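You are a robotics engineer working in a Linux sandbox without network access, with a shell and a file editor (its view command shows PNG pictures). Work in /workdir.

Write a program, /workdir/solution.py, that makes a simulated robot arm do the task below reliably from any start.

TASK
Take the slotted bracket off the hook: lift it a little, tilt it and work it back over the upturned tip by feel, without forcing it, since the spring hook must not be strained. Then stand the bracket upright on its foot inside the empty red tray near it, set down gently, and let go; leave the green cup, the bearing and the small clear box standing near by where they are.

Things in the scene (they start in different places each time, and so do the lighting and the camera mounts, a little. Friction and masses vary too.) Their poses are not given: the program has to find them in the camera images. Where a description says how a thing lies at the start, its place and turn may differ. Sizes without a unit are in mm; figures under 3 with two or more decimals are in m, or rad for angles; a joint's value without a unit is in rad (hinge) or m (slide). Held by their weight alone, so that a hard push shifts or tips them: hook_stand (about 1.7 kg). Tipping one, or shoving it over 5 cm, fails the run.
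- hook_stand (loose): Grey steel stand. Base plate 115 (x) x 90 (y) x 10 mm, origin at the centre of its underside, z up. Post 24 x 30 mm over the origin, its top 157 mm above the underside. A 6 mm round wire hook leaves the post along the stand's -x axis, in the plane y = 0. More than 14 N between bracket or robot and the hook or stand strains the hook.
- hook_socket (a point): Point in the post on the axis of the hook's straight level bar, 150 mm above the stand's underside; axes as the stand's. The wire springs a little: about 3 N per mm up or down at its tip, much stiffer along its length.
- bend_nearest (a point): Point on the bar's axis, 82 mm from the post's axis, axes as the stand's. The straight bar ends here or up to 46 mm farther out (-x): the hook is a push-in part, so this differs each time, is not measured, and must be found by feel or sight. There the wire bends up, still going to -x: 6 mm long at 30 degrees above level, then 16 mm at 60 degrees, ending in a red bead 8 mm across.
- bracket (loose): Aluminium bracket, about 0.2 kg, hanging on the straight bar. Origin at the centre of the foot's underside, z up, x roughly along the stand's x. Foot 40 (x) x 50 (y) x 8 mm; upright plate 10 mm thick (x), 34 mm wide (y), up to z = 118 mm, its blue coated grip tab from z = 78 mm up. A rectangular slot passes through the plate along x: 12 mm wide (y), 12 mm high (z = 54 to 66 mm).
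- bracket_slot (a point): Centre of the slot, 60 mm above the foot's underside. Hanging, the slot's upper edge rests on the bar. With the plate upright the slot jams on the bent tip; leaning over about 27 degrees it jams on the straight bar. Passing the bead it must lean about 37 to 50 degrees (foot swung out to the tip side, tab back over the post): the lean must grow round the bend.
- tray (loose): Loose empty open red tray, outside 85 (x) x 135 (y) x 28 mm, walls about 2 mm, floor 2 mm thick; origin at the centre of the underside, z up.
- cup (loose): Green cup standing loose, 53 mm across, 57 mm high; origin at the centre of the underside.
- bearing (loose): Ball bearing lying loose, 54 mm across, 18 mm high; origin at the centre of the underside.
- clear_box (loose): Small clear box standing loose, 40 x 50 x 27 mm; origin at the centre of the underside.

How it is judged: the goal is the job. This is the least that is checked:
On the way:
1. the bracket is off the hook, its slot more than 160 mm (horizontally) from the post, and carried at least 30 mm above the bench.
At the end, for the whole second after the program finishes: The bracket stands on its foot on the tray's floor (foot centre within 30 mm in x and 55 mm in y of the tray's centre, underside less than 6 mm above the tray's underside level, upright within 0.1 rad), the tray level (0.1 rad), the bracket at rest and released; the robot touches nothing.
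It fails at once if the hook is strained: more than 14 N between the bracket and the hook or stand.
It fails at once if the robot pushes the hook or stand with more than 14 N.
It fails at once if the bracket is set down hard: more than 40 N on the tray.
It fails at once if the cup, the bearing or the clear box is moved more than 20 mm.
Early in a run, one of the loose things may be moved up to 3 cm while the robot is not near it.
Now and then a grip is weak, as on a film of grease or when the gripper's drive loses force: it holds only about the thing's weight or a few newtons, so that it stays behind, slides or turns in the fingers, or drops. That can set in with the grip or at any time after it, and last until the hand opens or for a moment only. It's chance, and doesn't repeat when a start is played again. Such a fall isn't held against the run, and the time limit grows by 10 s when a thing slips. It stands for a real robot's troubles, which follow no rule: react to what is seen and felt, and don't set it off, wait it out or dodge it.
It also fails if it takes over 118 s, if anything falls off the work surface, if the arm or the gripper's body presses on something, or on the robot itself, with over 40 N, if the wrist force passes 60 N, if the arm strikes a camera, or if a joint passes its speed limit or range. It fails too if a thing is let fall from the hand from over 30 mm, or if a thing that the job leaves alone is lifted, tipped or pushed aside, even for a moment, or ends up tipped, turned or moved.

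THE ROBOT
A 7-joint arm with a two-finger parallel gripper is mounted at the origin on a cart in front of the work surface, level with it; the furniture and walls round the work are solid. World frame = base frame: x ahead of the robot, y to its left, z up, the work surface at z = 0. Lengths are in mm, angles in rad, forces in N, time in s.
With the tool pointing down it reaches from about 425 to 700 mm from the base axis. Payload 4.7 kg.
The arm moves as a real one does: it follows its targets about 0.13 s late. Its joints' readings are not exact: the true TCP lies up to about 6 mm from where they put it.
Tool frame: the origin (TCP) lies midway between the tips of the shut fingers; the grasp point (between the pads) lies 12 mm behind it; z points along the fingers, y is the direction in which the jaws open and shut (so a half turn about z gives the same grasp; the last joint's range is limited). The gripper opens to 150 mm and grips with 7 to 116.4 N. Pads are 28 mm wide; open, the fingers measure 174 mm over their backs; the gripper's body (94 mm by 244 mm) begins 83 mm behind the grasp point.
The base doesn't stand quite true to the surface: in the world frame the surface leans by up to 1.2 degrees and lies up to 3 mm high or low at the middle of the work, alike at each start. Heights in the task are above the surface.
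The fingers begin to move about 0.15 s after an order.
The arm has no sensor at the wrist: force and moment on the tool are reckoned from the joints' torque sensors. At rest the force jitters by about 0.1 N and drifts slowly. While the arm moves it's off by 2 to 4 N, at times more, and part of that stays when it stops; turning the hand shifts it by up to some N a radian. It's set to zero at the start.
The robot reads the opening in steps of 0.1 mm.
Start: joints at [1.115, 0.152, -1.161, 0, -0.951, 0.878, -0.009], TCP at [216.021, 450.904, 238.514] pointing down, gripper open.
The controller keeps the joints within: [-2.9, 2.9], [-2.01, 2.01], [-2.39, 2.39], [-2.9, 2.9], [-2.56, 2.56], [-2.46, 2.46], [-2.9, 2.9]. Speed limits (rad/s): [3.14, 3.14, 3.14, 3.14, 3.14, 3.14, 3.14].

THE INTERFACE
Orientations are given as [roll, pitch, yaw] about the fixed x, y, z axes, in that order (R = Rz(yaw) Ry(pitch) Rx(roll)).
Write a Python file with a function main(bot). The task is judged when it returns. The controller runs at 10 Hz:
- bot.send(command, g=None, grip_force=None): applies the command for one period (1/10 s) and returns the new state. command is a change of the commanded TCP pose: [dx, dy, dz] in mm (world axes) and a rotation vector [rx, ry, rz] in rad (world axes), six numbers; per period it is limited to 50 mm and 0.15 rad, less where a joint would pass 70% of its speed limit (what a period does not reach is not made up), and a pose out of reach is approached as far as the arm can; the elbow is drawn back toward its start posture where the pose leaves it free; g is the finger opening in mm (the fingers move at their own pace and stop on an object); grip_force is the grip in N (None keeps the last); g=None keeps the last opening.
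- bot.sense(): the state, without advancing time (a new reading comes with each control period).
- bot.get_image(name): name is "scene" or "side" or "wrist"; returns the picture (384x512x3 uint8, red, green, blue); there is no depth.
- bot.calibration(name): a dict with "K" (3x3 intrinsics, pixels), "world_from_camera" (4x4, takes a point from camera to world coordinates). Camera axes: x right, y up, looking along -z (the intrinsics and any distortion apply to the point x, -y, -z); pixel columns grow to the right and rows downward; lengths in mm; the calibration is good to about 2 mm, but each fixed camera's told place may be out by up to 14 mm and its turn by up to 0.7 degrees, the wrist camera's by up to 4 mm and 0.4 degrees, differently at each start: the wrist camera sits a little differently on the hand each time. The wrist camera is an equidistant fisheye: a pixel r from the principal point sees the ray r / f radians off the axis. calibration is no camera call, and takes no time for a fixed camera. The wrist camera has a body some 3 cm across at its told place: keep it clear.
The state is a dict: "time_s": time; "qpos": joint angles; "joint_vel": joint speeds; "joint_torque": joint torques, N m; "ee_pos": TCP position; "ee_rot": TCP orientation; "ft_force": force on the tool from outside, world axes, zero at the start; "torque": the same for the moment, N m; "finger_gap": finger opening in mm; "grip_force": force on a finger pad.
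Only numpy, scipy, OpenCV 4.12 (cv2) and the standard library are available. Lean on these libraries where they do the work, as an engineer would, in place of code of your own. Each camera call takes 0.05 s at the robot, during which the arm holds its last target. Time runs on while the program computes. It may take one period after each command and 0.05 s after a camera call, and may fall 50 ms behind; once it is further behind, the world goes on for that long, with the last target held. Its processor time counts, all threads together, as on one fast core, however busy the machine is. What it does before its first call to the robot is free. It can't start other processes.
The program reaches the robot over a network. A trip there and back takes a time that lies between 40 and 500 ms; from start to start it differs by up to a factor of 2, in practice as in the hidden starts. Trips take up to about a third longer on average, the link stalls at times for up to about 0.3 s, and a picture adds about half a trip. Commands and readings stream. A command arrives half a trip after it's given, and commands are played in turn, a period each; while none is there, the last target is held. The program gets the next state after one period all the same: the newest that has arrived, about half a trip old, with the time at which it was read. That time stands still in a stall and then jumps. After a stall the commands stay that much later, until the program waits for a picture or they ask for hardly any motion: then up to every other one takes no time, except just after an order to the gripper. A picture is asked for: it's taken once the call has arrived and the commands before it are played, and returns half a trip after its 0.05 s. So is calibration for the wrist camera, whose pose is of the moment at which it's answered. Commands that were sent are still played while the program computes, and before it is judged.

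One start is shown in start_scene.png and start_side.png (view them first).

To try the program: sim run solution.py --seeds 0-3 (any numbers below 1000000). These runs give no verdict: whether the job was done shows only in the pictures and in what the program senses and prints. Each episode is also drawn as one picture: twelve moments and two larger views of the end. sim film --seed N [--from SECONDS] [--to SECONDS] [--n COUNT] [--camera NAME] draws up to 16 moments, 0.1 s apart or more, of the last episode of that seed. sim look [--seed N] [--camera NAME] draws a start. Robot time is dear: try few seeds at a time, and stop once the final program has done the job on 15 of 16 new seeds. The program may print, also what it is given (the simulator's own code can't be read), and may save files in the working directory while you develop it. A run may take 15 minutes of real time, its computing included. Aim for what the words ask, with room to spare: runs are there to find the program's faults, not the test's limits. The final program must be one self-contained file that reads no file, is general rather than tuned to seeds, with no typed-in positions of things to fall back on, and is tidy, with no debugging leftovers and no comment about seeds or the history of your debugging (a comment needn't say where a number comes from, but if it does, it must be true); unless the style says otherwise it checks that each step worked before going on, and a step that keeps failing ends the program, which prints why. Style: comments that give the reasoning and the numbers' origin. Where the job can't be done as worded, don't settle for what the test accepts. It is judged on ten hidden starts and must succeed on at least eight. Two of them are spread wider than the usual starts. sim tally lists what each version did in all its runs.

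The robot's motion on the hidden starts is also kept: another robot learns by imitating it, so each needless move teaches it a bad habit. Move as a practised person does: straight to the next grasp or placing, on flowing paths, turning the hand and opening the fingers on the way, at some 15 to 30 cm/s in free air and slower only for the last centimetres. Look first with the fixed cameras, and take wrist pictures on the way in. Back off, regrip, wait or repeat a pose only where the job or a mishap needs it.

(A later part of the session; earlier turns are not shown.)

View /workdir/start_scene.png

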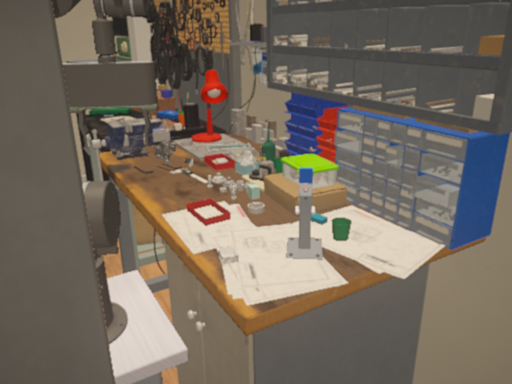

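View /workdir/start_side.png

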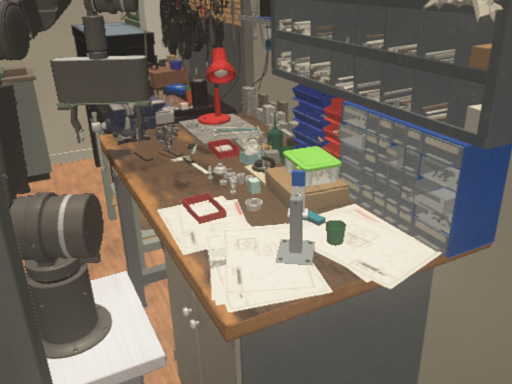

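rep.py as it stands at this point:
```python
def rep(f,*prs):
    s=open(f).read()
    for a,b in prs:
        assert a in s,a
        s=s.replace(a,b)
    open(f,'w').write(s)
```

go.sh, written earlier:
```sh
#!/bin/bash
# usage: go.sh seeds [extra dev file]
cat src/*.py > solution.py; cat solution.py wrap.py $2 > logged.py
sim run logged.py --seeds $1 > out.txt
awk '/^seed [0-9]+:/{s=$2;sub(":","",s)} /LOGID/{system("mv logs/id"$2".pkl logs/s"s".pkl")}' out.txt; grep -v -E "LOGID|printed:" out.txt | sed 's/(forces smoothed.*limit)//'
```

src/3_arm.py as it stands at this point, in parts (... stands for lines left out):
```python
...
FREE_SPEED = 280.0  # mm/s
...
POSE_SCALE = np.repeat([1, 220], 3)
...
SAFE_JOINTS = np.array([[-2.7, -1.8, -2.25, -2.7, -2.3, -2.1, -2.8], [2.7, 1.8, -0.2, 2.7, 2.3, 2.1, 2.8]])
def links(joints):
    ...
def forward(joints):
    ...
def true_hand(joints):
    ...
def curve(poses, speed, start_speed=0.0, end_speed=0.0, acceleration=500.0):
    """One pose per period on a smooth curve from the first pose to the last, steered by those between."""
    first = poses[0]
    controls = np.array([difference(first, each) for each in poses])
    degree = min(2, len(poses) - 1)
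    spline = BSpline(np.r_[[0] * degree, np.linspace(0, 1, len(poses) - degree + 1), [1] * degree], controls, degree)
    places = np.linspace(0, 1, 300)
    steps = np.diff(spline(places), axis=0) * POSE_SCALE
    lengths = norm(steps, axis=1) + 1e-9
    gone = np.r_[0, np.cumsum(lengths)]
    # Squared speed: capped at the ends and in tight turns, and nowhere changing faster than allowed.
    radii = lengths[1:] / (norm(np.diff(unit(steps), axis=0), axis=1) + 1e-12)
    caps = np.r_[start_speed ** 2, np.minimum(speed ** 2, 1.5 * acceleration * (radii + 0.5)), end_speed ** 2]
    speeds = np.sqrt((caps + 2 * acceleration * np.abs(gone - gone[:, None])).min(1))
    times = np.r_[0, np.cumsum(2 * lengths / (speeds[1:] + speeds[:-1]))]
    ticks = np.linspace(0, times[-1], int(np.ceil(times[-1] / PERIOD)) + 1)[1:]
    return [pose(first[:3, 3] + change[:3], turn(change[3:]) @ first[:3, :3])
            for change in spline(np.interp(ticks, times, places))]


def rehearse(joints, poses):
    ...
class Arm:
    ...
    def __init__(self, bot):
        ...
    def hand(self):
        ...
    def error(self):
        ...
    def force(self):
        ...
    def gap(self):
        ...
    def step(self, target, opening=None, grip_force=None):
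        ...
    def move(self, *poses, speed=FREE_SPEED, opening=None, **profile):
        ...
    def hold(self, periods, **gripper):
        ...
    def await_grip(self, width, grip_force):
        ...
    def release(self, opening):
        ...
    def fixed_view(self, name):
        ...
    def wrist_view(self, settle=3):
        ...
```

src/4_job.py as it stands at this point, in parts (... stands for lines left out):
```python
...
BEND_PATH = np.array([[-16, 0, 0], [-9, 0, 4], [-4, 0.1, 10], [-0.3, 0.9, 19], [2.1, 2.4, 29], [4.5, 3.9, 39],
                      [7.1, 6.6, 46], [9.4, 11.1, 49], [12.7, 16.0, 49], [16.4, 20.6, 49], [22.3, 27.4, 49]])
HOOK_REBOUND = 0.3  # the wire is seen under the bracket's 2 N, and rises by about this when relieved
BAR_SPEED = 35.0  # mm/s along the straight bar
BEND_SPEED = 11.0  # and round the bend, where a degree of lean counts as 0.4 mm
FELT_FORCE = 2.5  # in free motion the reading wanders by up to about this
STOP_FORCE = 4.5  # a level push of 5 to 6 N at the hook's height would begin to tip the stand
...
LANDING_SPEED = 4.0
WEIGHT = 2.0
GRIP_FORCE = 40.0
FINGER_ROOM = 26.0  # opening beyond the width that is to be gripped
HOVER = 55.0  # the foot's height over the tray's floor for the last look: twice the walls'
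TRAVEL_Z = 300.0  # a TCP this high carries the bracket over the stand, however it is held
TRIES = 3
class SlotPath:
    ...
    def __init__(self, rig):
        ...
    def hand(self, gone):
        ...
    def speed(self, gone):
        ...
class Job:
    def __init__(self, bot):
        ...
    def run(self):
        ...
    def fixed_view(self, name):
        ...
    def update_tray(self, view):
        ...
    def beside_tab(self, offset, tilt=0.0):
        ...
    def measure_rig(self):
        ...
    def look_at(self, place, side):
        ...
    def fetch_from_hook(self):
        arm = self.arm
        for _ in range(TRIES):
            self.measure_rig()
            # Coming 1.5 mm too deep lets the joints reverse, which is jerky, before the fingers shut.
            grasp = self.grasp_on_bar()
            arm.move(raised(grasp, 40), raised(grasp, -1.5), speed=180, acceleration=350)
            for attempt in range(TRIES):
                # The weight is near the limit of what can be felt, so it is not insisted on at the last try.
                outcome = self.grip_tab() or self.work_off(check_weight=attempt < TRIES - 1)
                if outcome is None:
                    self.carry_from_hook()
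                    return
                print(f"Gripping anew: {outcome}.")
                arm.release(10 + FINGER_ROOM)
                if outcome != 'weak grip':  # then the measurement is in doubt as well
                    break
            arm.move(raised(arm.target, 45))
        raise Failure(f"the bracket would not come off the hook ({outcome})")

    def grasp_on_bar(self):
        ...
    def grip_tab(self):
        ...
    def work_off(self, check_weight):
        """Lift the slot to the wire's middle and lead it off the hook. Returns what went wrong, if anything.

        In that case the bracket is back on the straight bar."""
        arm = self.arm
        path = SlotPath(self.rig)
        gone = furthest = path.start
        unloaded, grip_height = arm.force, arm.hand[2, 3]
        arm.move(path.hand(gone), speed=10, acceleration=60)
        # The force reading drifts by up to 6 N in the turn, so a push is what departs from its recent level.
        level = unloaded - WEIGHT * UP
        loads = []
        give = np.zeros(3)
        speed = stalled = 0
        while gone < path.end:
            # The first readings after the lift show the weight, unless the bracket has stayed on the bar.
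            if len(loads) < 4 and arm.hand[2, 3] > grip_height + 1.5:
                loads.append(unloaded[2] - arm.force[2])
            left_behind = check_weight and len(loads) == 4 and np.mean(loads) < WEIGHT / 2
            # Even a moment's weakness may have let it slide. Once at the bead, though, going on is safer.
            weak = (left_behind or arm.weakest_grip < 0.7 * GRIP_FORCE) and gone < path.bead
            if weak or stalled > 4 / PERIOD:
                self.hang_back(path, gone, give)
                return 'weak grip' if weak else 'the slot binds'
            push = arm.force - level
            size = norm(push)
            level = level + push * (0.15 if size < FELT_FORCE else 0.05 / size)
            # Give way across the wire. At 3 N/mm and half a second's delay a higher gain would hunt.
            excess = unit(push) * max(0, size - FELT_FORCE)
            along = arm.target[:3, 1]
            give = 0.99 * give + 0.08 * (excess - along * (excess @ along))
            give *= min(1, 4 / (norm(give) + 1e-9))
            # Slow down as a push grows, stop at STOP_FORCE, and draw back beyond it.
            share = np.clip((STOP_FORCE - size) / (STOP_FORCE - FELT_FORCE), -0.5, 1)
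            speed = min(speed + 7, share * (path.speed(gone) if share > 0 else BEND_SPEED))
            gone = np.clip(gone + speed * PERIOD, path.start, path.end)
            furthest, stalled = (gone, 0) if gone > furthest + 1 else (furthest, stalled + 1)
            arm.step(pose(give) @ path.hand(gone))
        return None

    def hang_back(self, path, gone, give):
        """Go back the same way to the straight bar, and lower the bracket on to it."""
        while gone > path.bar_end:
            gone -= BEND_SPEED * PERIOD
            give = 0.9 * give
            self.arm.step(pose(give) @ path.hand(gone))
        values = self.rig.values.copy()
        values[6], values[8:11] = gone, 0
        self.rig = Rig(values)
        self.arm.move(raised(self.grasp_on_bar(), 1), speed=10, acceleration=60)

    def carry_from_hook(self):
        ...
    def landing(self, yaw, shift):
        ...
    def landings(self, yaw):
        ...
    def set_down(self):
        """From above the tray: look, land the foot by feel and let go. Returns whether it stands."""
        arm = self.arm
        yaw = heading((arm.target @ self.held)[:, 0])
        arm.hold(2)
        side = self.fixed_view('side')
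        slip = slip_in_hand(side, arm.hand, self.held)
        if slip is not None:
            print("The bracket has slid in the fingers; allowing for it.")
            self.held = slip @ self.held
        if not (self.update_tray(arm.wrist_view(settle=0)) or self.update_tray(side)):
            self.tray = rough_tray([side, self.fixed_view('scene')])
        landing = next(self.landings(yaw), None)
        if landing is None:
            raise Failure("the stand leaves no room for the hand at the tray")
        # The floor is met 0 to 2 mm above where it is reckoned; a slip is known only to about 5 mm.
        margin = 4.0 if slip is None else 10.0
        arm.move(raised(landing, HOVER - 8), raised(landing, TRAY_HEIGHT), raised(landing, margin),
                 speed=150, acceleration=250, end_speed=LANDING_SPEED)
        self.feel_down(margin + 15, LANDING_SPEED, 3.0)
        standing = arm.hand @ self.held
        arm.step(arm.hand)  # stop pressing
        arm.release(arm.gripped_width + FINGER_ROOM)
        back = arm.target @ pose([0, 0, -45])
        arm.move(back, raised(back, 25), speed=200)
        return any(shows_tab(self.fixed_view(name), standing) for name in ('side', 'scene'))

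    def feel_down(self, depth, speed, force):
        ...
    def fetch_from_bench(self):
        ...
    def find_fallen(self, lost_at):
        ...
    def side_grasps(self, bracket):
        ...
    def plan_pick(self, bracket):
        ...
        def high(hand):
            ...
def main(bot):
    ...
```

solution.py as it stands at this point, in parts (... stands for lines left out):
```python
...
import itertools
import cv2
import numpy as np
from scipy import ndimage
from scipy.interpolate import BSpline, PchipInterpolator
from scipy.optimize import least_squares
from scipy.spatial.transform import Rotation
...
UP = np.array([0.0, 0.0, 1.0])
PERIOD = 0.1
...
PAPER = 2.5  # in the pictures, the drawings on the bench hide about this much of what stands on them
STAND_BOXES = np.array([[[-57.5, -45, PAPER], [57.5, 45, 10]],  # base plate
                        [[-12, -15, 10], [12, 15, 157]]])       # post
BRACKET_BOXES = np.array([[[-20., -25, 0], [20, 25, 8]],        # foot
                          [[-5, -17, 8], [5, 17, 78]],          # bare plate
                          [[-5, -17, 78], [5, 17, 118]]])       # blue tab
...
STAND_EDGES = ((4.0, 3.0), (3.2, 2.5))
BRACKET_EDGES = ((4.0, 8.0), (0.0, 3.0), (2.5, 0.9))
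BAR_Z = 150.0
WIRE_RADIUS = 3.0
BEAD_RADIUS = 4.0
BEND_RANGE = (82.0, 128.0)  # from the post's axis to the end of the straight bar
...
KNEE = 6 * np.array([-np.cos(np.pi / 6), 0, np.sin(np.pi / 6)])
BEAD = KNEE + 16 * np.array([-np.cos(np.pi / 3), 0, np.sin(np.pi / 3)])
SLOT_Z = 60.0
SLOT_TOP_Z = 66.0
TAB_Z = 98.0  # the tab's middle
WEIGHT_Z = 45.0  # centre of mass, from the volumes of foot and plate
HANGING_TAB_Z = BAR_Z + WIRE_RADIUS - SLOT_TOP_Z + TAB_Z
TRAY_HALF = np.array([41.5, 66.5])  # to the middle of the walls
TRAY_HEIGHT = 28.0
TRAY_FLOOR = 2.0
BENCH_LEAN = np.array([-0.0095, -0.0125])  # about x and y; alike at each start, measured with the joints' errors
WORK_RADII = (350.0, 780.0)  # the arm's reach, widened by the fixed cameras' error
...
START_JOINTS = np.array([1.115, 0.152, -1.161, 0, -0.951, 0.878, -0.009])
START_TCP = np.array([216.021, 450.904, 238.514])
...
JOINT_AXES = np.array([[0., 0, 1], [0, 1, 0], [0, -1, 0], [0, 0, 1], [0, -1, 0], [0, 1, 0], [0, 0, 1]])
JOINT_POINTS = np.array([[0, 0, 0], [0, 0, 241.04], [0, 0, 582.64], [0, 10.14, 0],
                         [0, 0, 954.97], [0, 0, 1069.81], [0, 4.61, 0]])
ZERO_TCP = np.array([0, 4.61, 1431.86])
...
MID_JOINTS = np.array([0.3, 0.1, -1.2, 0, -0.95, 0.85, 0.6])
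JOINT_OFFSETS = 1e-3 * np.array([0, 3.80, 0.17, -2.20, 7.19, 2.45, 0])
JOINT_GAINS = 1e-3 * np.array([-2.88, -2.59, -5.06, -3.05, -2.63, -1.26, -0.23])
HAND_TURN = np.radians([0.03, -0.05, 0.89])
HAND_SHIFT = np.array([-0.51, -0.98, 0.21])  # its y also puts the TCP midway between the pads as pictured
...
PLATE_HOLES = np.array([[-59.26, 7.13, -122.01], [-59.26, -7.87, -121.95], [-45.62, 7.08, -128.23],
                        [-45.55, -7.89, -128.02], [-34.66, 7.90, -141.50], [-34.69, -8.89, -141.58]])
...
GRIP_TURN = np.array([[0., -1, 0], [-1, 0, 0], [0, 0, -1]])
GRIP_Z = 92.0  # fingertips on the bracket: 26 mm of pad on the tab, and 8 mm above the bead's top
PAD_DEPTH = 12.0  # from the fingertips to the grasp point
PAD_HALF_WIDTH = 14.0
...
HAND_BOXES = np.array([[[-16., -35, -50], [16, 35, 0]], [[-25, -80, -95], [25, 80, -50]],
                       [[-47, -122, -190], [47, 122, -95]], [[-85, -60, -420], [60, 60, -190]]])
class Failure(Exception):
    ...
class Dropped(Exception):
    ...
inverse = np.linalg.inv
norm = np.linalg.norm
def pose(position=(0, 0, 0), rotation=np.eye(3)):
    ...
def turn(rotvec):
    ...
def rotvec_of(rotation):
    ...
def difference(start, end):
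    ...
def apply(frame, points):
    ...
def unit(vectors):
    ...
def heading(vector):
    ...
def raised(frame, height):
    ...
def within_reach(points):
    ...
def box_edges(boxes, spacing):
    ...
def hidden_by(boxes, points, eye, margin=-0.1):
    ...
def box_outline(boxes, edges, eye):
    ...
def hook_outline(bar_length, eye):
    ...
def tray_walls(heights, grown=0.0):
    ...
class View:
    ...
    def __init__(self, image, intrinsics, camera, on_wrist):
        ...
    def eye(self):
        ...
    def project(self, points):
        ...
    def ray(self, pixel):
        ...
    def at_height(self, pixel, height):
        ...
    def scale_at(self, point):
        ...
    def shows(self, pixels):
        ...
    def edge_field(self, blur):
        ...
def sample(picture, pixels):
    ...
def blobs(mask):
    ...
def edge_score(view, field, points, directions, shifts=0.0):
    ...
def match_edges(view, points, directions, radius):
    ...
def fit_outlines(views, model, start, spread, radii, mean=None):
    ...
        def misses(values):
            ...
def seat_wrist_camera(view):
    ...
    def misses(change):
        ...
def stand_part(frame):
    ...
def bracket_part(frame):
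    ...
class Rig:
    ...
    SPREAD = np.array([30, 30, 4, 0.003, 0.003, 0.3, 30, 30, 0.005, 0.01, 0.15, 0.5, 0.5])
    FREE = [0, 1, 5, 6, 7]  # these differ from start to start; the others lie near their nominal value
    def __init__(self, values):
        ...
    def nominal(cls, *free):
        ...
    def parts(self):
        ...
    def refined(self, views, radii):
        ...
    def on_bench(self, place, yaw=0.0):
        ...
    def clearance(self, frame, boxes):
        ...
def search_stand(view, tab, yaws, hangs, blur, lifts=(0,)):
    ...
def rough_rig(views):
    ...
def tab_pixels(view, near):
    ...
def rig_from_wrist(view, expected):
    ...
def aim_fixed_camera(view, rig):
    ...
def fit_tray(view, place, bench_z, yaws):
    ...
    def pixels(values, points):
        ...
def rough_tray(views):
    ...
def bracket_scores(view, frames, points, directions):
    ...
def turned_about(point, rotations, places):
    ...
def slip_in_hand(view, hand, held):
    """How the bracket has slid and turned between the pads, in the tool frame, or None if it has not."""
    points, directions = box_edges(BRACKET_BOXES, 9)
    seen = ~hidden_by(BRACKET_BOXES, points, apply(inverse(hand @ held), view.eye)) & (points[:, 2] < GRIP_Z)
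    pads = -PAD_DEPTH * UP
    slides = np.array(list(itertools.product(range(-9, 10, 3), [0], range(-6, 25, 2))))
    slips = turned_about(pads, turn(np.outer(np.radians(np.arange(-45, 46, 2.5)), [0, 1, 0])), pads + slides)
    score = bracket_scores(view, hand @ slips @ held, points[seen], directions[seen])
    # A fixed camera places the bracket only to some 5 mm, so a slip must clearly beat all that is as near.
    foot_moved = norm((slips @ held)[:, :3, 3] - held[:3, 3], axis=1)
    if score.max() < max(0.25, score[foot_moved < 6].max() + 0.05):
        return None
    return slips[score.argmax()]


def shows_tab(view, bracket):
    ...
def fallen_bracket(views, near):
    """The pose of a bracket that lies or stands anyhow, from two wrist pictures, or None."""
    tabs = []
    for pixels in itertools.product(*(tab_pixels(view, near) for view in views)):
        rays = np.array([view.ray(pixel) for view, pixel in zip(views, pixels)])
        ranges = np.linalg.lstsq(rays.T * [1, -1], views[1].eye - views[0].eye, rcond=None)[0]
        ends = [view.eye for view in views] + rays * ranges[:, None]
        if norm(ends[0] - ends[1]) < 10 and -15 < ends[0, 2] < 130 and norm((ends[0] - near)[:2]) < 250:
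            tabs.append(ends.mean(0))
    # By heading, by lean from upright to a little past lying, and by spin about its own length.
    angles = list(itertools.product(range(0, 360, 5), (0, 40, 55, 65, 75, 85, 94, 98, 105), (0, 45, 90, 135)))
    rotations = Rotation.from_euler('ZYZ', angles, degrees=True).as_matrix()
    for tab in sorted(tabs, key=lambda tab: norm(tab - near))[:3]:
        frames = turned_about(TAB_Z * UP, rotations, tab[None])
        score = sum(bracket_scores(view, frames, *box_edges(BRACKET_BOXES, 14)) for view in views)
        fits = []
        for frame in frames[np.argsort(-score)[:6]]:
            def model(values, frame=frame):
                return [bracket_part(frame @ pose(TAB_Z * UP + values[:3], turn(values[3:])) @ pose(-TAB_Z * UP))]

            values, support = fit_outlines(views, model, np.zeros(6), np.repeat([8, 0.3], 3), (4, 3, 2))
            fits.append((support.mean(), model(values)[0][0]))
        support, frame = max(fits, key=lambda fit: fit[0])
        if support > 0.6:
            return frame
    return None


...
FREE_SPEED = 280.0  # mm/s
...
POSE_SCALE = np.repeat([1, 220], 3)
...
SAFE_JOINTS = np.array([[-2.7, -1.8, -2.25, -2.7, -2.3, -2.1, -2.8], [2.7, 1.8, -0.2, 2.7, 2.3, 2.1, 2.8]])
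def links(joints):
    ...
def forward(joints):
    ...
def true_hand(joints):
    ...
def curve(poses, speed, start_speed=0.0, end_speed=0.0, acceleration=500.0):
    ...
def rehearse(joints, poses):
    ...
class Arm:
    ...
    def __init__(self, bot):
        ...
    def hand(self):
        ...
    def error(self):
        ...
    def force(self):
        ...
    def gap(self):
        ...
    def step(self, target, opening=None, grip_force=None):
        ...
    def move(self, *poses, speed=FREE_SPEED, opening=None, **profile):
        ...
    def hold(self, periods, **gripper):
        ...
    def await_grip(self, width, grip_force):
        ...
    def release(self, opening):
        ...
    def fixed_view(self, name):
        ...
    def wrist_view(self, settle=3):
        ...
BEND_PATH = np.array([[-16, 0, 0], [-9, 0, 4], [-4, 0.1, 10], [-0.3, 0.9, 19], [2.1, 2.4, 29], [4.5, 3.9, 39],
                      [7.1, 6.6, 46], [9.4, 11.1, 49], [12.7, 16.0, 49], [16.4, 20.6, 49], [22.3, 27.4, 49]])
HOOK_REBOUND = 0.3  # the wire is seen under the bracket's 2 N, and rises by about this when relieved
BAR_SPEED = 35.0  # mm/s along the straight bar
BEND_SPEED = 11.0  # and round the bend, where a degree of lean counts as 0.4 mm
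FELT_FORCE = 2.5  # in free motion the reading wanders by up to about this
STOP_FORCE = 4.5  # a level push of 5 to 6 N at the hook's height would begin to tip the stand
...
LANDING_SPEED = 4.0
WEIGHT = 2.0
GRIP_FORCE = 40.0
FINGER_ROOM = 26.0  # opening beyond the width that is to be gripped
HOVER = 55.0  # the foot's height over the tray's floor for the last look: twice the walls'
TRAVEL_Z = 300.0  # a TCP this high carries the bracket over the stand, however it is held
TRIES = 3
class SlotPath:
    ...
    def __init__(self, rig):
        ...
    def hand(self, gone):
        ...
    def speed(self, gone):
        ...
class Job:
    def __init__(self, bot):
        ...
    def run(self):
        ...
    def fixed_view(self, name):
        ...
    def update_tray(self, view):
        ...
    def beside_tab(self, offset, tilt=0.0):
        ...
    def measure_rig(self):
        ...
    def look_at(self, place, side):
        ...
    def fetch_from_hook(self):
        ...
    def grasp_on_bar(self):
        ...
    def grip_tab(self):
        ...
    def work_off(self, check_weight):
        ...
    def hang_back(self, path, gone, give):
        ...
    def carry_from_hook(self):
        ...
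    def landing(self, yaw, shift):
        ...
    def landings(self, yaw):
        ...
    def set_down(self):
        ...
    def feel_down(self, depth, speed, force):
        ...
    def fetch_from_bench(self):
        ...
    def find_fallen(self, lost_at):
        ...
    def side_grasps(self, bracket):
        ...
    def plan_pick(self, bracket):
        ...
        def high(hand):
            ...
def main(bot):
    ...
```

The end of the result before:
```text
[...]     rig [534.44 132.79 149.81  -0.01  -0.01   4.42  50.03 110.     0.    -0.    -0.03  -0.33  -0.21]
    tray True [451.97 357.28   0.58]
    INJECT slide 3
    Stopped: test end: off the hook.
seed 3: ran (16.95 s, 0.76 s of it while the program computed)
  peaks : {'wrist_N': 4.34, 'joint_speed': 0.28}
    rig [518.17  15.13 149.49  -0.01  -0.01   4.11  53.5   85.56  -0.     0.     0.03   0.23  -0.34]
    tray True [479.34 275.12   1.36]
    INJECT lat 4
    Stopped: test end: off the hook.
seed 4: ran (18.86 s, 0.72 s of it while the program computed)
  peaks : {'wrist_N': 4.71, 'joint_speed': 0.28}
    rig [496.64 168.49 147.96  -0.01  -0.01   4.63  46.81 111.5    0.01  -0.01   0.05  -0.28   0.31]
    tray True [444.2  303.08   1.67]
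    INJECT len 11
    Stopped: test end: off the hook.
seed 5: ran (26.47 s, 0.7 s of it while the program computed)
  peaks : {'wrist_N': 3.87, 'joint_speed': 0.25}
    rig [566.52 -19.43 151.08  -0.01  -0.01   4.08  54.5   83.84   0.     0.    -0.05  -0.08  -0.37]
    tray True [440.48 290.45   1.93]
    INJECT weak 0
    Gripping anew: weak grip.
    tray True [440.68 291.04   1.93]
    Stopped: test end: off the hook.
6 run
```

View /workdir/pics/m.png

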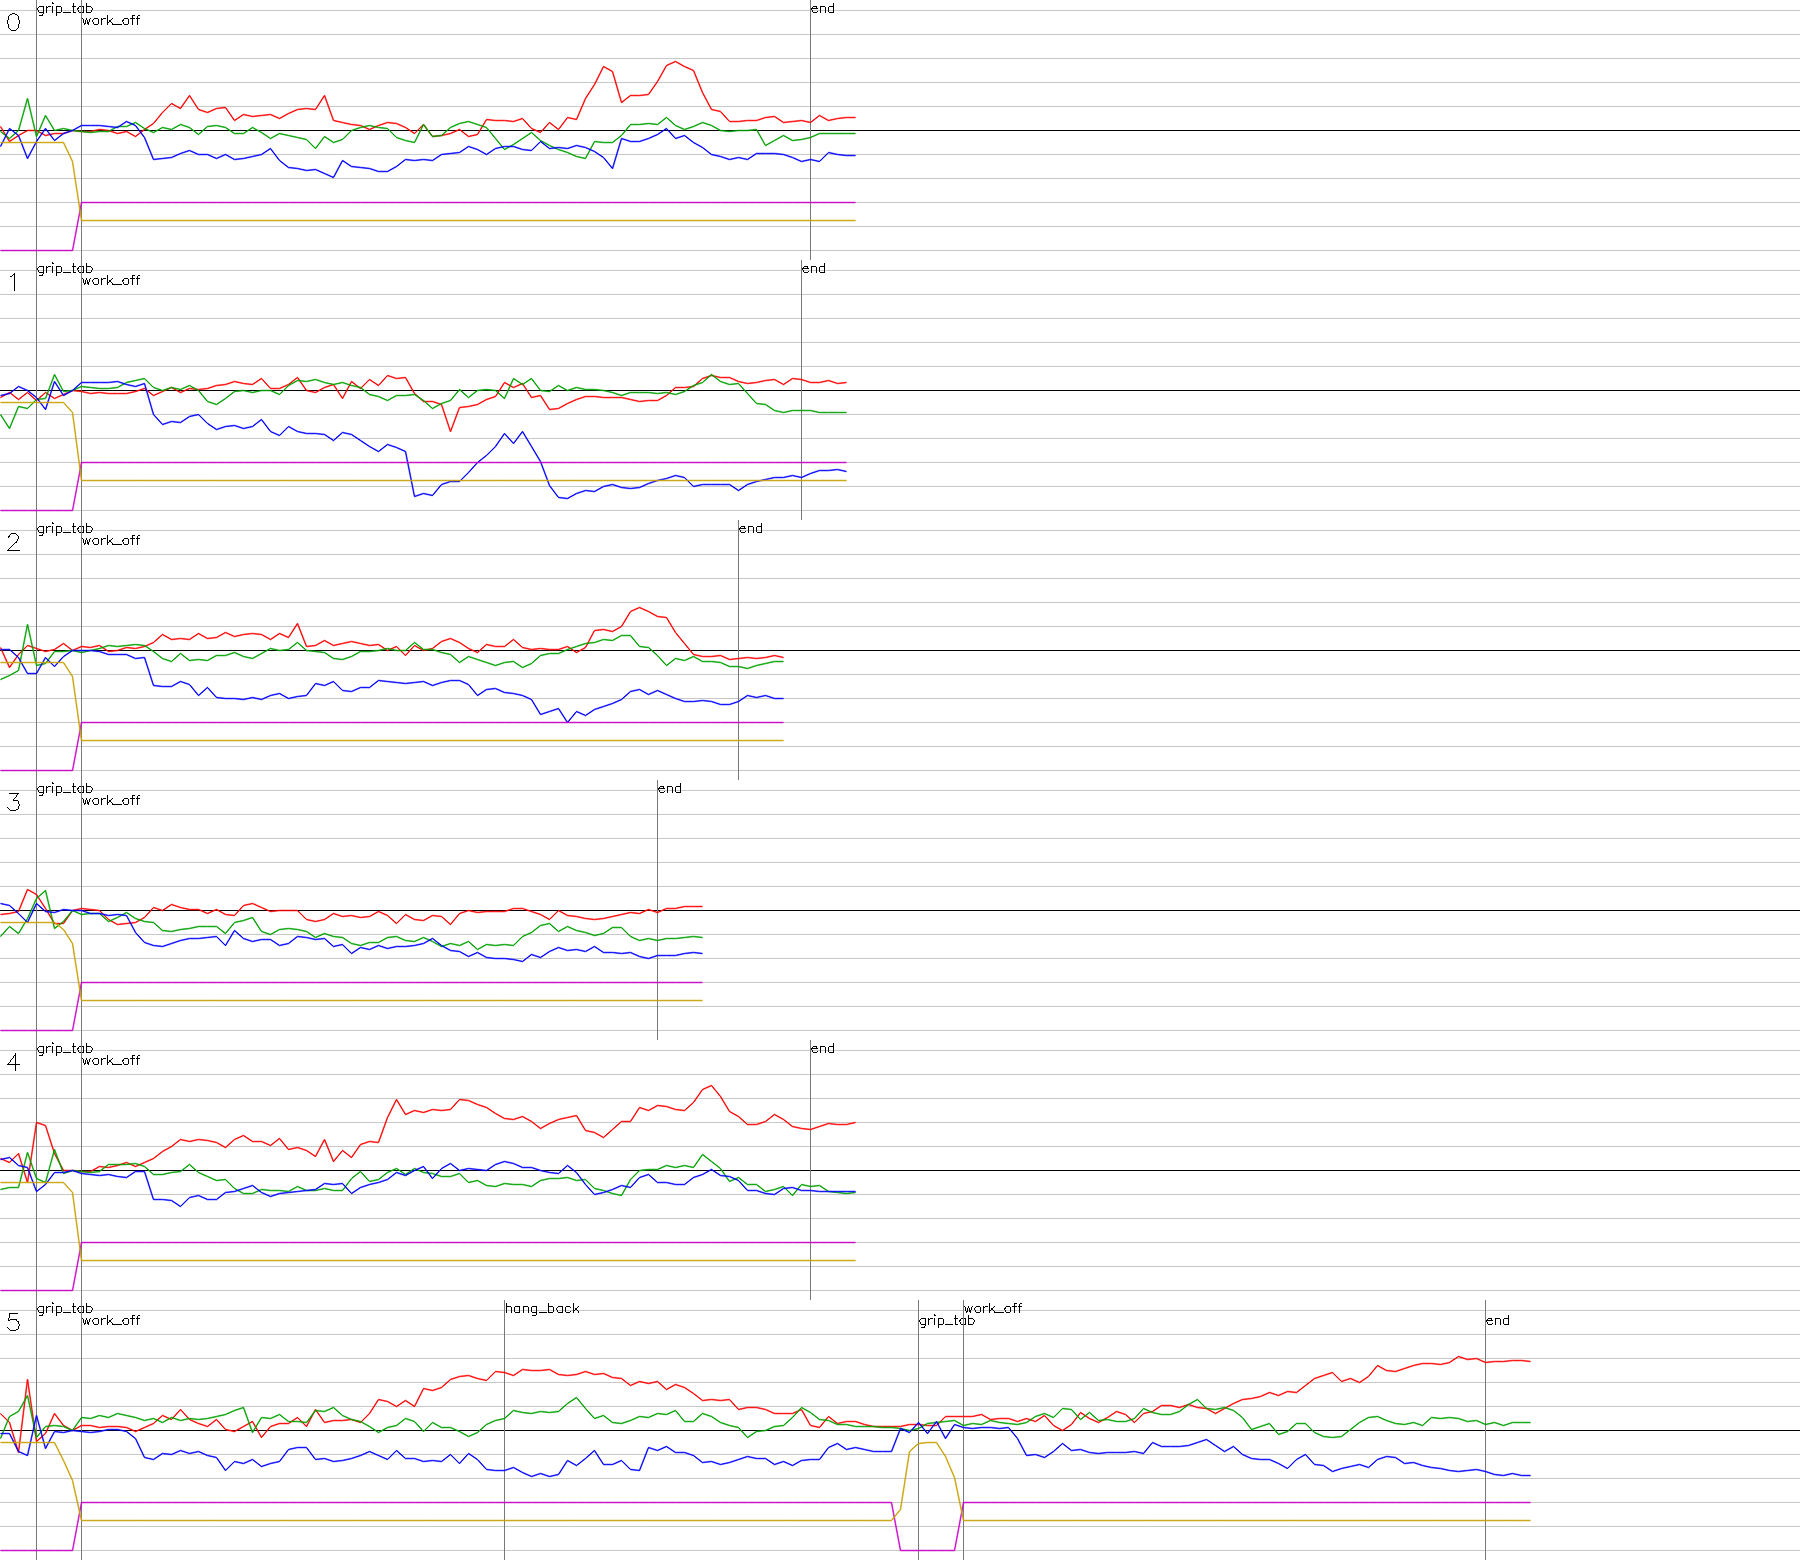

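```bash
cd /workdir; python3 - <<'E'
from rep import rep
rep('src/3_arm.py',('''    ticks = np.linspace(0, times[-1], int(np.ceil(times[-1] / PERIOD)) + 1)[1:]
''','''    ticks = np.linspace(0, times[-1], int(np.ceil(times[-1] / PERIOD)) + 1)
    # A mean over three periods eases into the braking; begun abruptly, it makes the arm sway by 5 mm.
    progress = np.convolve(np.pad(np.interp(ticks, times, gone), (1, 2), 'edge'), np.ones(3) / 3, 'valid')
'''),("spline(np.interp(ticks, times, places))","spline(np.interp(progress, gone, places))"),("settle=3","settle=2"))
rep('src/4_job.py',("speed=180, acceleration=350","speed=150, acceleration=280"),("arm.hold(2)\n        side","arm.hold(1)\n        side"),("speed=10, acceleration=60)\n        # The force","speed=12, acceleration=100)\n        # The force"))
E
cat > inj_drop.py <<'E'
_c=Job.carry_from_hook
def c(self):
    k=pick({60356062:3,65288991:6,60616631:9,57506324:12,56149573:1,53456423:15,56932029:4,54863501:8,53556685:2,55191241:17,68873745:5,59425650:10});print('DROP',k);n=[0];send=REC.send
    def s2(c,g=None,f=None):
        n[0]+=1
        return send(c,13 if n[0]==k else 0 if n[0]==k+5 else g,f)
    REC.send=s2;_c(self)
Job.carry_from_hook=c
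E
./go.sh 0-3 inj_drop.py | head -90
```

```text
seed 0: ran (25.82 s, 0.73 s of it while the program computed)
  peaks : {'wrist_N': 11.91, 'joint_speed': 0.38}
    rig [481.39 -41.57 149.98  -0.01  -0.01   4.11  47.47 119.82  -0.     0.     0.     0.    -0.63]
    tray True [489.32 302.73   0.11]
    DROP 3
    tray True [487.28 306.91   0.14]
    foot [ 0.37 -0.32  5.49]
    The bracket stands in the tray.
seed 1: ran (25.92 s, 1.04 s of it while the program computed)
  peaks : {'wrist_N': 5.0, 'joint_speed': 0.31}
    rig [535.79 181.61 148.47  -0.01  -0.01   4.95  54.27  96.71  -0.    -0.01   0.01   0.11   0.09]
    tray True [439.35 297.21   2.96]
    DROP 6
    The bracket slipped out of the fingers.
    fallen [ -0.97   0.02   0.25 517.1    0.25   0.09   0.96 416.94   0.     1.    -0.09  31.87]
    Stopped: the fallen bracket lies where the hand cannot take it and stand it up.
seed 2: ran (40.32 s, 1.36 s of it while the program computed)
  peaks : {'wrist_N': 13.79, 'joint_speed': 0.5}
    rig [534.35 132.79 149.53  -0.01  -0.01   4.42  50.11 110.18   0.    -0.01  -0.02  -0.16  -0.18]
    tray True [452.25 358.12   0.58]
    DROP 9
    The bracket slipped out of the fingers.
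    fallen [ -0.82  -0.26   0.51 586.77   0.57  -0.3    0.77 309.82  -0.04   0.92   0.39  33.67]
    foot [  86.37 -115.15   45.74]
    Gripping anew: no firm hold on the fallen bracket.
    Stopped: the fallen bracket is nowhere to be seen.
seed 3: ran (26.32 s, 1.38 s of it while the program computed)
  peaks : {'wrist_N': 4.45, 'joint_speed': 0.44}
    rig [518.16  15.08 149.48  -0.01  -0.01   4.11  53.43  85.74  -0.     0.     0.02   0.22  -0.28]
    tray True [478.06 272.17   1.36]
    DROP 12
    The bracket slipped out of the fingers.
    fallen [ -0.29  -0.74   0.6  566.06   0.29   0.53   0.8  235.58  -0.91   0.41   0.06  31.01]
    Stopped: the fallen bracket lies where the hand cannot take it and stand it up.
seed 0 drawn, picture: /workdir/pics/film_43_0.png
seed 1 drawn, picture: /workdir/pics/film_43_1.png
seed 2 drawn, picture: /workdir/pics/film_43_2.png
seed 3 drawn, picture: /workdir/pics/film_43_3.png
4 run
```

```bash
cd /workdir; cat > t7.py <<'E'
import sys
exec(open('solution.py').read());exec(open('dev.py').read());T=[]
for sd in sys.argv[1:]:
    L,V=views(sd);W=[v for v in V if v.name=='wrist'][2:];rig=Rig([e for e in L if e[0]=='mark'][-1][2]['rig'])
    W=[v for v in W if v.s['finger_gap']>20 and v.hand[2,3]>200]
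    for vs in (W[:2],W[2:4]):
        if len(vs)<2:continue
        near=vs[0].at_height(np.array([261,76.]),10);B=fallen_bracket(vs,near);print(sd,near,B is not None)
        T+=[overlay(v,[] if B is None else [bracket_part(B)],near,3,(640,460)) for v in vs]
        T.append(overlay([v for v in V if v.name=='side'][-1],[],near,4,(640,460)))
tile(T,3)
E
python3 t7.py 1 2 3; for i in 0 1 2 3; do cp logs/s$i.pkl logs/sdrop$i.pkl; done
```

View /workdir/pics/m.png

```text
1 [552.63 549.66  10.  ] True
2 [726.91 535.54  10.  ] True
2 [462.96 373.07  10.  ] False
3 [632.22 327.14  10.  ] True
```

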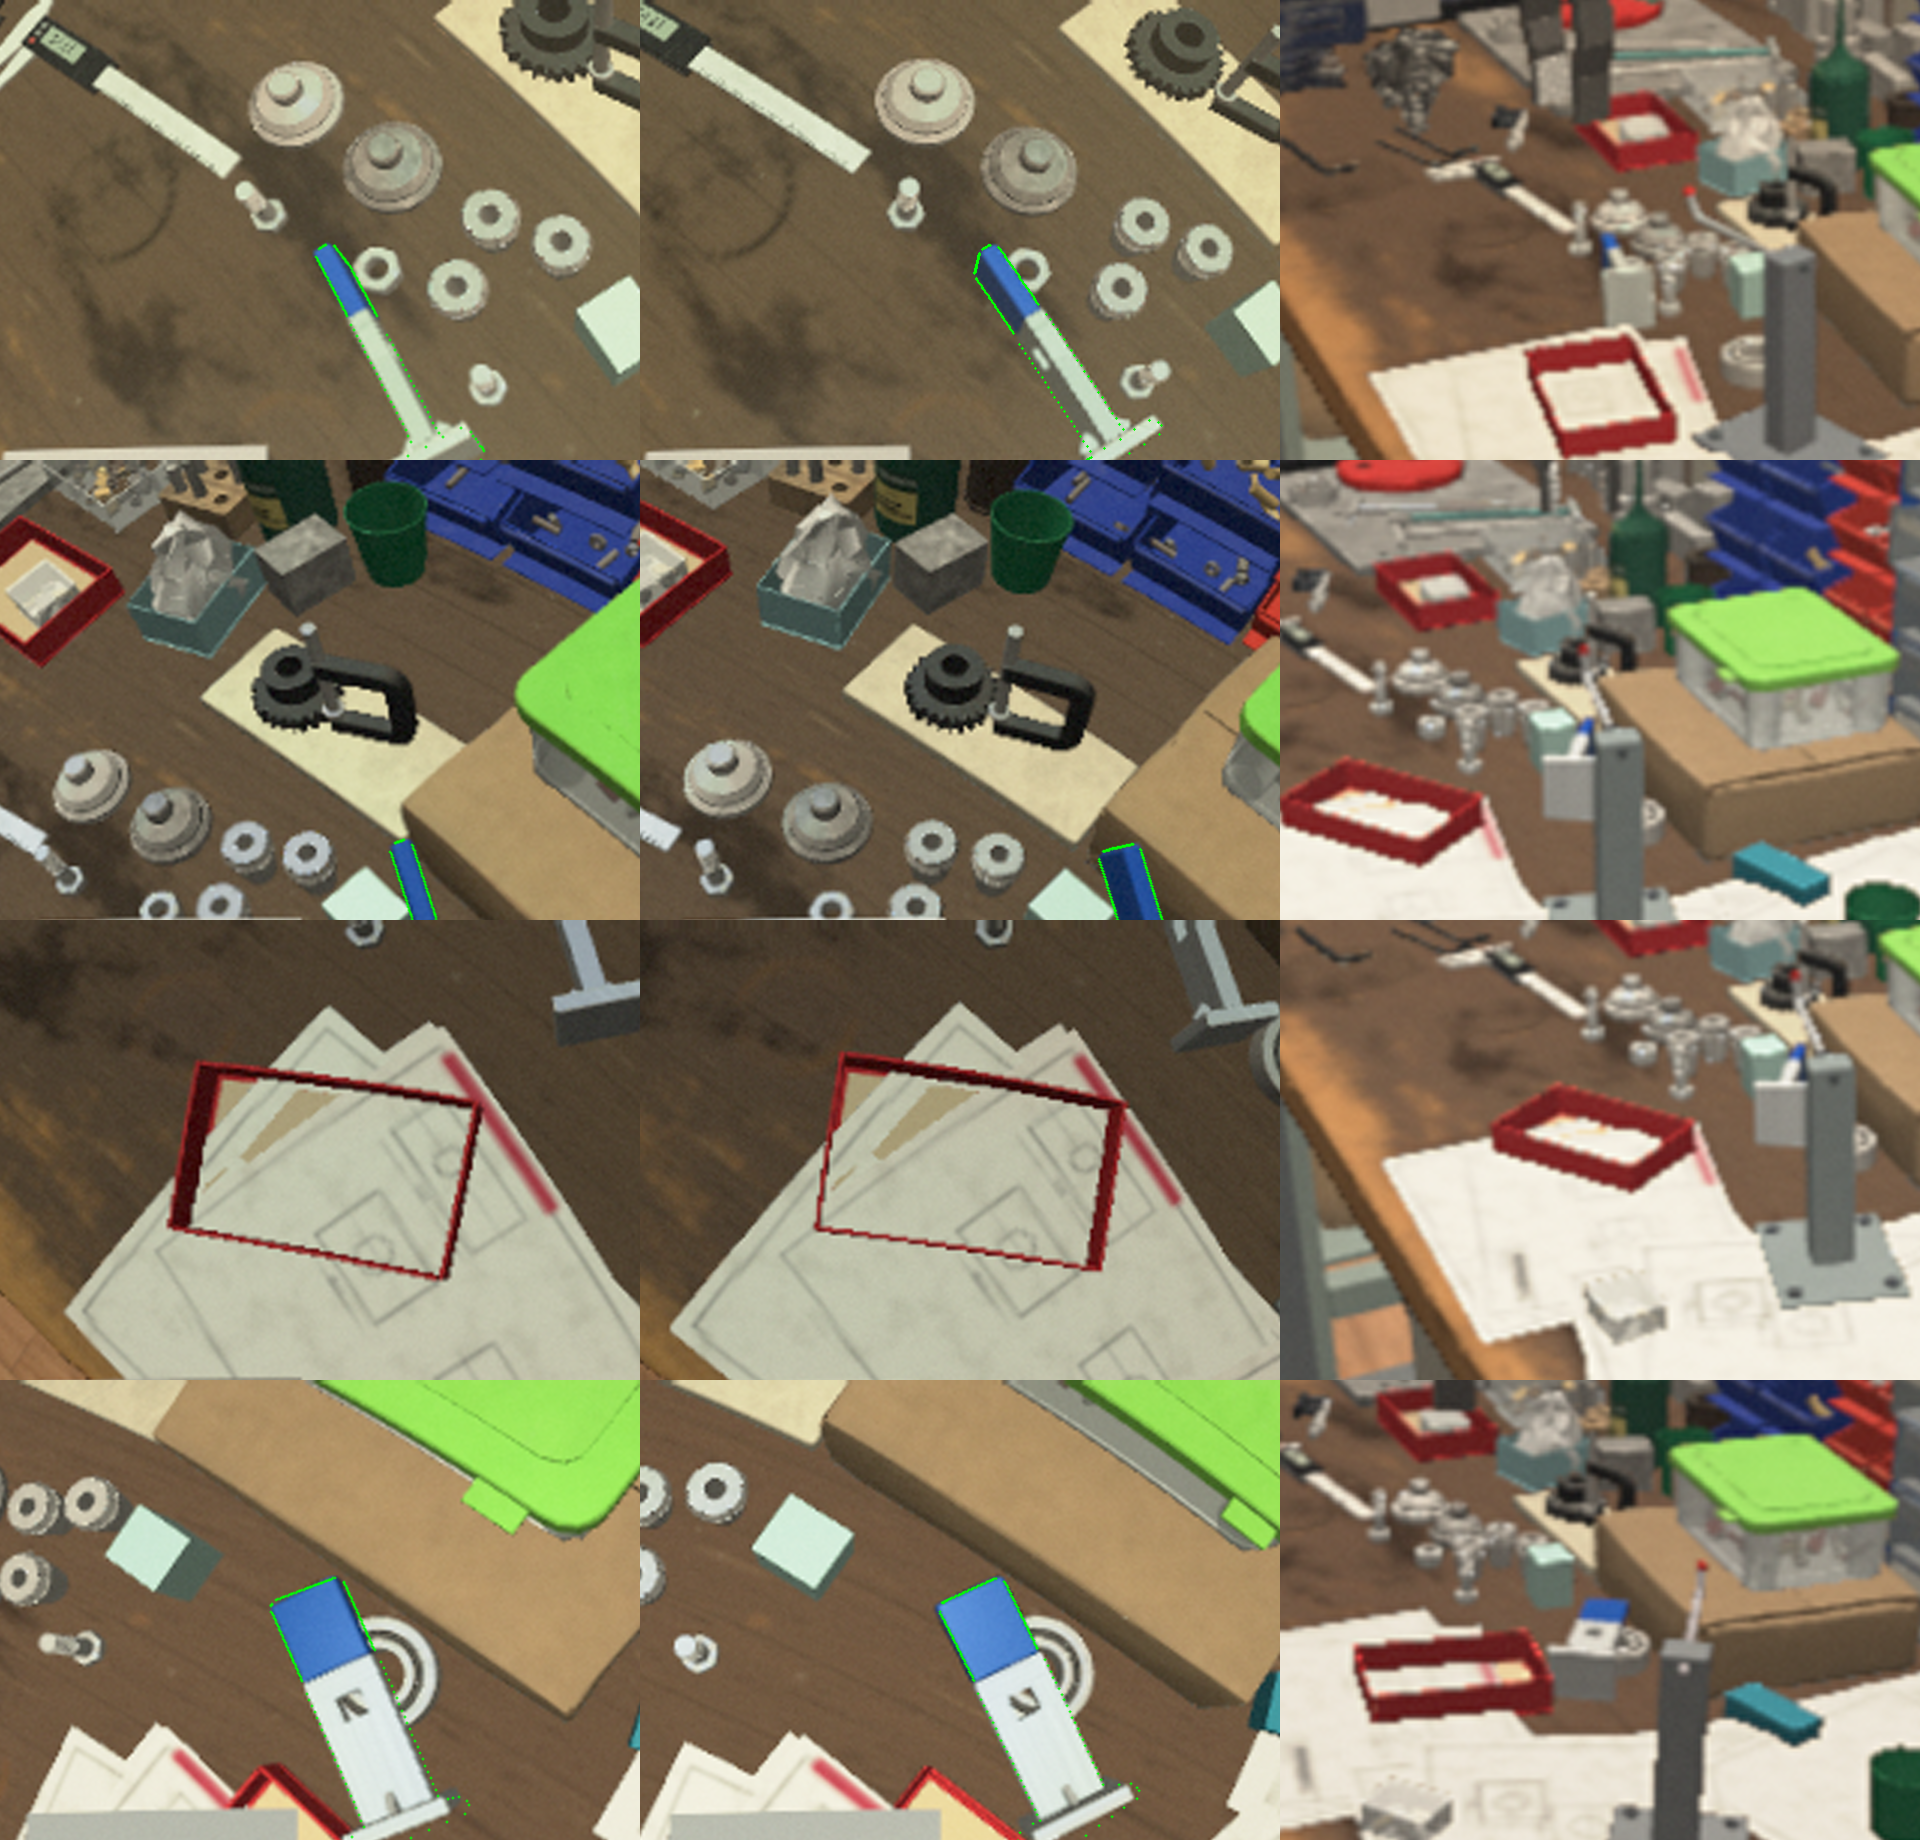

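```bash
cd /workdir; cat > t8.py <<'E'
import sys
src=open('solution.py').read().replace("            return None\n    return joints","            print('      fail',round(norm(miss)),joints,target[:3,3]);return None\n    print('      ok',joints);return joints")
exec(src);exec(open('dev.py').read())
for sd in sys.argv[1:]:
    L,V=views(sd);W=[v for v in V if v.name=='wrist'][2:4];m=[e for e in L if e[0]=='mark'][-1][2]
    j=Job.__new__(Job);j.rig=Rig(m['rig']);j.tray=m['tray']
    class A:state=W[1].s;target=W[1].hand
    j.arm=A;B=fallen_bracket(W,W[0].at_height(np.array([261,76.]),10));print(sd,[(g[:3,2],w) for g,w in j.side_grasps(B)])
    try:r=j.plan_pick(B);print('PLAN',r[0][:3,2],r[3][-1][:3,2])
    except Failure as e:print(e)
E
python3 t8.py drop1 drop3 | head -120; python3 - <<'E'
import pickle,numpy as np
np.set_printoptions(precision=1,suppress=True)
L=pickle.load(open('logs/sdrop2.pkl','rb'));k=[i for i,e in enumerate(L) if e[0]=='mark' and e[1]=='feel_down'][0]
for e in L[k:k+26]:
    if e[0]=='send':s=e[3];print(s['ee_pos'],s['ft_force'],s['finger_gap'],s['grip_force'])
E
```

```text
drop1 [(array([-0.15, -0.56, -0.82]), np.float64(10.0)), (array([-0.15, -0.56, -0.82]), np.float64(10.0)), (array([-0.19, -0.75, -0.64]), np.float64(10.0)), (array([-0.19, -0.75, -0.64]), np.float64(10.0)), (array([-0.09, -0.34, -0.94]), np.float64(10.0)), (array([-0.09, -0.34, -0.94]), np.float64(10.0)), (array([-0.03, -0.12, -0.99]), np.float64(10.0)), (array([-0.03, -0.12, -0.99]), np.float64(10.0))]
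      fail 3 [ 1.04  1.06 -0.15 -0.52 -0.5   1.68  1.49] [476.11 477.41 218.59]
      fail 9 [ 0.88  1.1  -0.05 -0.2  -0.29  1.95 -0.3 ] [472.24 476.5  219.4 ]
      fail 4 [ 1.12  1.09 -0.17 -0.67 -0.54  1.66  1.34] [469.04 475.01 220.06]
      fail 7 [ 0.91  0.98 -0.17 -0.2  -0.53  1.7  -0.18] [450.09 470.76 223.2 ]
      fail 2 [ 0.94  1.04 -0.13 -0.34 -0.45  1.7   1.75] [490.03 481.8  215.17]
      fail 8 [ 0.84  1.12 -0.04 -0.16 -0.17  2.   -0.41] [498.89 483.97 212.47]
      fail 1 [ 0.81  1.01 -0.16 -0.12 -0.42  1.65  2.23] [517.46 489.91 204.65]
      fail 3 [ 0.78  1.01 -0.17 -0.07 -0.44  1.6  -0.51] [522.87 491.3  201.34]
the fallen bracket lies where the hand cannot take it and stand it up
drop3 [(array([-0.56, -0.15, -0.82]), np.float64(34.0)), (array([-0.56, -0.15, -0.82]), np.float64(34.0)), (array([-0.63, -0.36, -0.69]), np.float64(34.0)), (array([-0.63, -0.36, -0.69]), np.float64(34.0)), (array([-0.44,  0.08, -0.89]), np.float64(34.0)), (array([-0.44,  0.08, -0.89]), np.float64(34.0)), (array([-0.32,  0.26, -0.91]), np.float64(34.0)), (array([-0.32,  0.26, -0.91]), np.float64(34.0))]
      fail 2 [ 0.64  0.98 -0.2  -0.25 -0.55  1.75  1.01] [540.06 305.71 223.42]
      fail 9 [ 0.45  1.13 -0.05  0.08 -0.12  2.19 -0.32] [565.9  303.53 218.22]
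      fail 3 [ 0.7   1.06 -0.13 -0.39 -0.47  1.87  0.97] [541.74 304.85 223.14]
      fail 7 [ 0.51  1.07 -0.08 -0.02 -0.41  1.95 -0.24] [545.69 304.46 222.48]
      fail 1 [ 0.55  0.99 -0.18 -0.09 -0.5   1.8   1.16] [545.8  306.03 222.52]
      fail 6 [ 0.36  1.12 -0.05  0.23 -0.28  1.99 -0.4 ] [587.84 303.15 211.07]
      fail 1 [ 0.43  1.01 -0.17  0.13 -0.39  1.88  1.5 ] [560.47 305.9  219.74]
      ok [ 0.24  1.01 -0.57  0.35 -0.6   1.21 -0.66]
      fail 2 [ 0.25  1.05 -0.13  0.42 -0.39  1.79 -0.49] [612.92 303.01 223.24]
      fail 2 [ 0.25  1.05 -0.13  0.42 -0.39  1.78 -0.5 ] [612.92 303.01 222.51]
      fail 2 [ 0.25  1.05 -0.14  0.42 -0.4   1.77 -0.5 ] [612.92 303.01 220.85]
      fail 1 [ 0.25  1.04 -0.15  0.41 -0.41  1.76 -0.5 ] [612.92 303.01 218.21]
      fail 2 [ 0.25  1.05 -0.14  0.42 -0.4   1.77 -0.5 ] [612.92 303.01 220.19]
      fail 1 [ 0.25  1.04 -0.15  0.41 -0.41  1.76 -0.5 ] [612.92 303.01 218.67]
      fail 2 [ 0.25  1.05 -0.14  0.42 -0.39  1.78 -0.5 ] [612.92 303.01 221.96]
      fail 1 [ 0.25  1.05 -0.14  0.42 -0.4   1.77 -0.5 ] [612.92 303.01 220.19]
      fail 1 [ 0.25  1.04 -0.15  0.41 -0.41  1.76 -0.5 ] [612.92 303.01 218.87]
      fail 1 [ 0.25  1.05 -0.14  0.42 -0.39  1.78 -0.5 ] [612.92 303.01 221.74]
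      fail 1 [ 0.25  1.05 -0.14  0.42 -0.39  1.78 -0.5 ] [612.92 303.01 221.77]
      fail 1 [ 0.25  1.05 -0.14  0.42 -0.4   1.77 -0.5 ] [612.92 303.01 220.66]
      fail 1 [ 0.25  1.04 -0.15  0.41 -0.41  1.75 -0.5 ] [612.92 303.01 217.7 ]
      fail 1 [ 0.25  1.04 -0.15  0.41 -0.4   1.76 -0.5 ] [612.92 303.01 219.15]
      fail 1 [ 0.25  1.04 -0.15  0.41 -0.41  1.76 -0.5 ] [612.92 303.01 218.2 ]
      fail 1 [ 0.25  1.05 -0.14  0.42 -0.4   1.77 -0.5 ] [612.92 303.01 220.29]
      fail 1 [ 0.25  1.04 -0.15  0.41 -0.4   1.76 -0.5 ] [612.92 303.01 219.16]
      fail 1 [ 0.25  1.04 -0.15  0.41 -0.41  1.76 -0.5 ] [612.92 303.01 218.07]
      fail 1 [ 0.25  1.05 -0.14  0.42 -0.4   1.77 -0.5 ] [612.92 303.01 220.43]
      fail 1 [ 0.25  1.04 -0.15  0.41 -0.41  1.75 -0.5 ] [612.92 303.01 217.61]
      fail 1 [ 0.25  1.04 -0.16  0.41 -0.41  1.75 -0.5 ] [612.92 303.01 216.79]
      fail 1 [ 0.25  1.04 -0.15  0.41 -0.41  1.76 -0.5 ] [612.92 303.01 218.59]
      fail 1 [ 0.25  1.04 -0.15  0.41 -0.41  1.75 -0.5 ] [612.92 303.01 217.43]
      fail 1 [ 0.25  1.04 -0.16  0.41 -0.41  1.75 -0.5 ] [612.92 303.01 216.5 ]
      fail 1 [ 0.25  1.04 -0.15  0.41 -0.41  1.76 -0.5 ] [612.92 303.01 218.52]
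      fail 1 [ 0.25  1.04 -0.16  0.41 -0.41  1.75 -0.5 ] [612.92 303.01 216.72]
      fail 1 [ 0.25  1.04 -0.16  0.41 -0.42  1.74 -0.5 ] [612.92 303.01 216.01]
      fail 1 [ 0.25  1.04 -0.15  0.41 -0.41  1.75 -0.5 ] [612.92 303.01 217.57]
      fail 1 [ 0.25  1.04 -0.16  0.41 -0.41  1.75 -0.5 ] [612.92 303.01 216.36]
      fail 1 [ 0.25  1.04 -0.16  0.41 -0.42  1.74 -0.5 ] [612.92 303.01 215.58]
      fail 1 [ 0.25  1.04 -0.15  0.41 -0.41  1.75 -0.5 ] [612.92 303.01 217.29]
      fail 1 [ 0.25  1.04 -0.16  0.41 -0.41  1.75 -0.5 ] [612.92 303.01 216.2 ]
      fail 1 [ 0.25  1.04 -0.16  0.41 -0.42  1.74 -0.5 ] [612.92 303.01 215.58]
      fail 1 [ 0.25  1.04 -0.16  0.41 -0.41  1.75 -0.5 ] [612.92 303.01 216.95]
      fail 1 [ 0.25  1.04 -0.16  0.41 -0.42  1.74 -0.5 ] [612.92 303.01 215.69]
      fail 1 [ 0.25  1.04 -0.16  0.41 -0.42  1.74 -0.5 ] [612.92 303.01 215.03]
      fail 1 [ 0.25  1.04 -0.16  0.41 -0.41  1.75 -0.5 ] [612.92 303.01 216.47]
      fail 1 [ 0.25  1.04 -0.16  0.41 -0.42  1.74 -0.5 ] [612.92 303.01 215.22]
      fail 1 [ 0.25  1.04 -0.16  0.41 -0.42  1.74 -0.51] [612.92 303.01 214.65]
      fail 1 [ 0.25  1.04 -0.16  0.41 -0.42  1.74 -0.5 ] [612.92 303.01 215.89]
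the fallen bracket lies where the hand cannot take it and stand it up
[631.2 372.5 121.2] [-0.  -1.1  0.4] 35.956 0.0
[631.6 372.7 103.1] [ 0.5 -1.4  0.1] 35.956 0.0
[630.9 372.3  94.1] [ 0.3 -1.1 -0.6] 35.956 0.0
[630.4 372.5  89.6] [ 1.1 -1.9  0.5] 35.956 0.0
[630.7 372.6  87.5] [ 1.3 -1.9  1.6] 35.956 0.0
[630.4 372.5  84.9] [ 0.9 -1.   1.4] 35.956 0.0
[630.2 372.4  82.5] [ 0.9 -1.1  1. ] 35.956 0.0
[630.1 372.3  80.2] [ 0.9 -1.5  0.9] 35.956 0.0
[630.1 372.3  78.8] [ 0.7 -1.7  1.1] 35.956 0.0
[630.1 372.2  76.2] [ 0.1 -1.7  0.7] 35.956 0.0
[630.  372.3  74.8] [-0.1 -1.2  1. ] 35.956 0.0
[630.  372.2  72.3] [-0.4 -1.6  1.5] 35.956 0.0
[630.  372.2  70.1] [-0.4 -1.3  1.2] 35.956 0.0
[630.  372.2  68.5] [-0.3 -1.5  1.1] 35.956 0.0
[630.  372.2  66.8] [-0.7 -1.6  1. ] 35.956 0.0
[630.  372.2  64.7] [-1.  -1.6  0.9] 35.956 0.0
[630.  372.2  62.5] [-1.1 -1.8  1.2] 35.956 0.0
[630.2 372.2  61.3] [-1.6 -2.3  4.4] 35.956 2.02952534774397
[630.5 372.7  60.7] [-4.7 -3.5 12.3] 35.956 5.992053037025471
[630.6 372.7  60.5] [-5.4 -4.1 14.2] 35.956 6.9789900596380505
[634.  370.2  60.6] [-0.7 -4.3 10.2] 26.967000000000002 4.826695903648215
[632.2 371.8  58.3] [-0.1 -2.6 -0. ] 18.483 0.0
[629.4 374.2  55.9] [ 0.1 -3.5 -0.9] 12.928 0.0
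[629.5 374.5  56.1] [-1.7  0.8 -0. ] 11.817 0.0
[629.5 374.5  56.1] [-1.7  0.8 -0. ] 11.817 0.0
```

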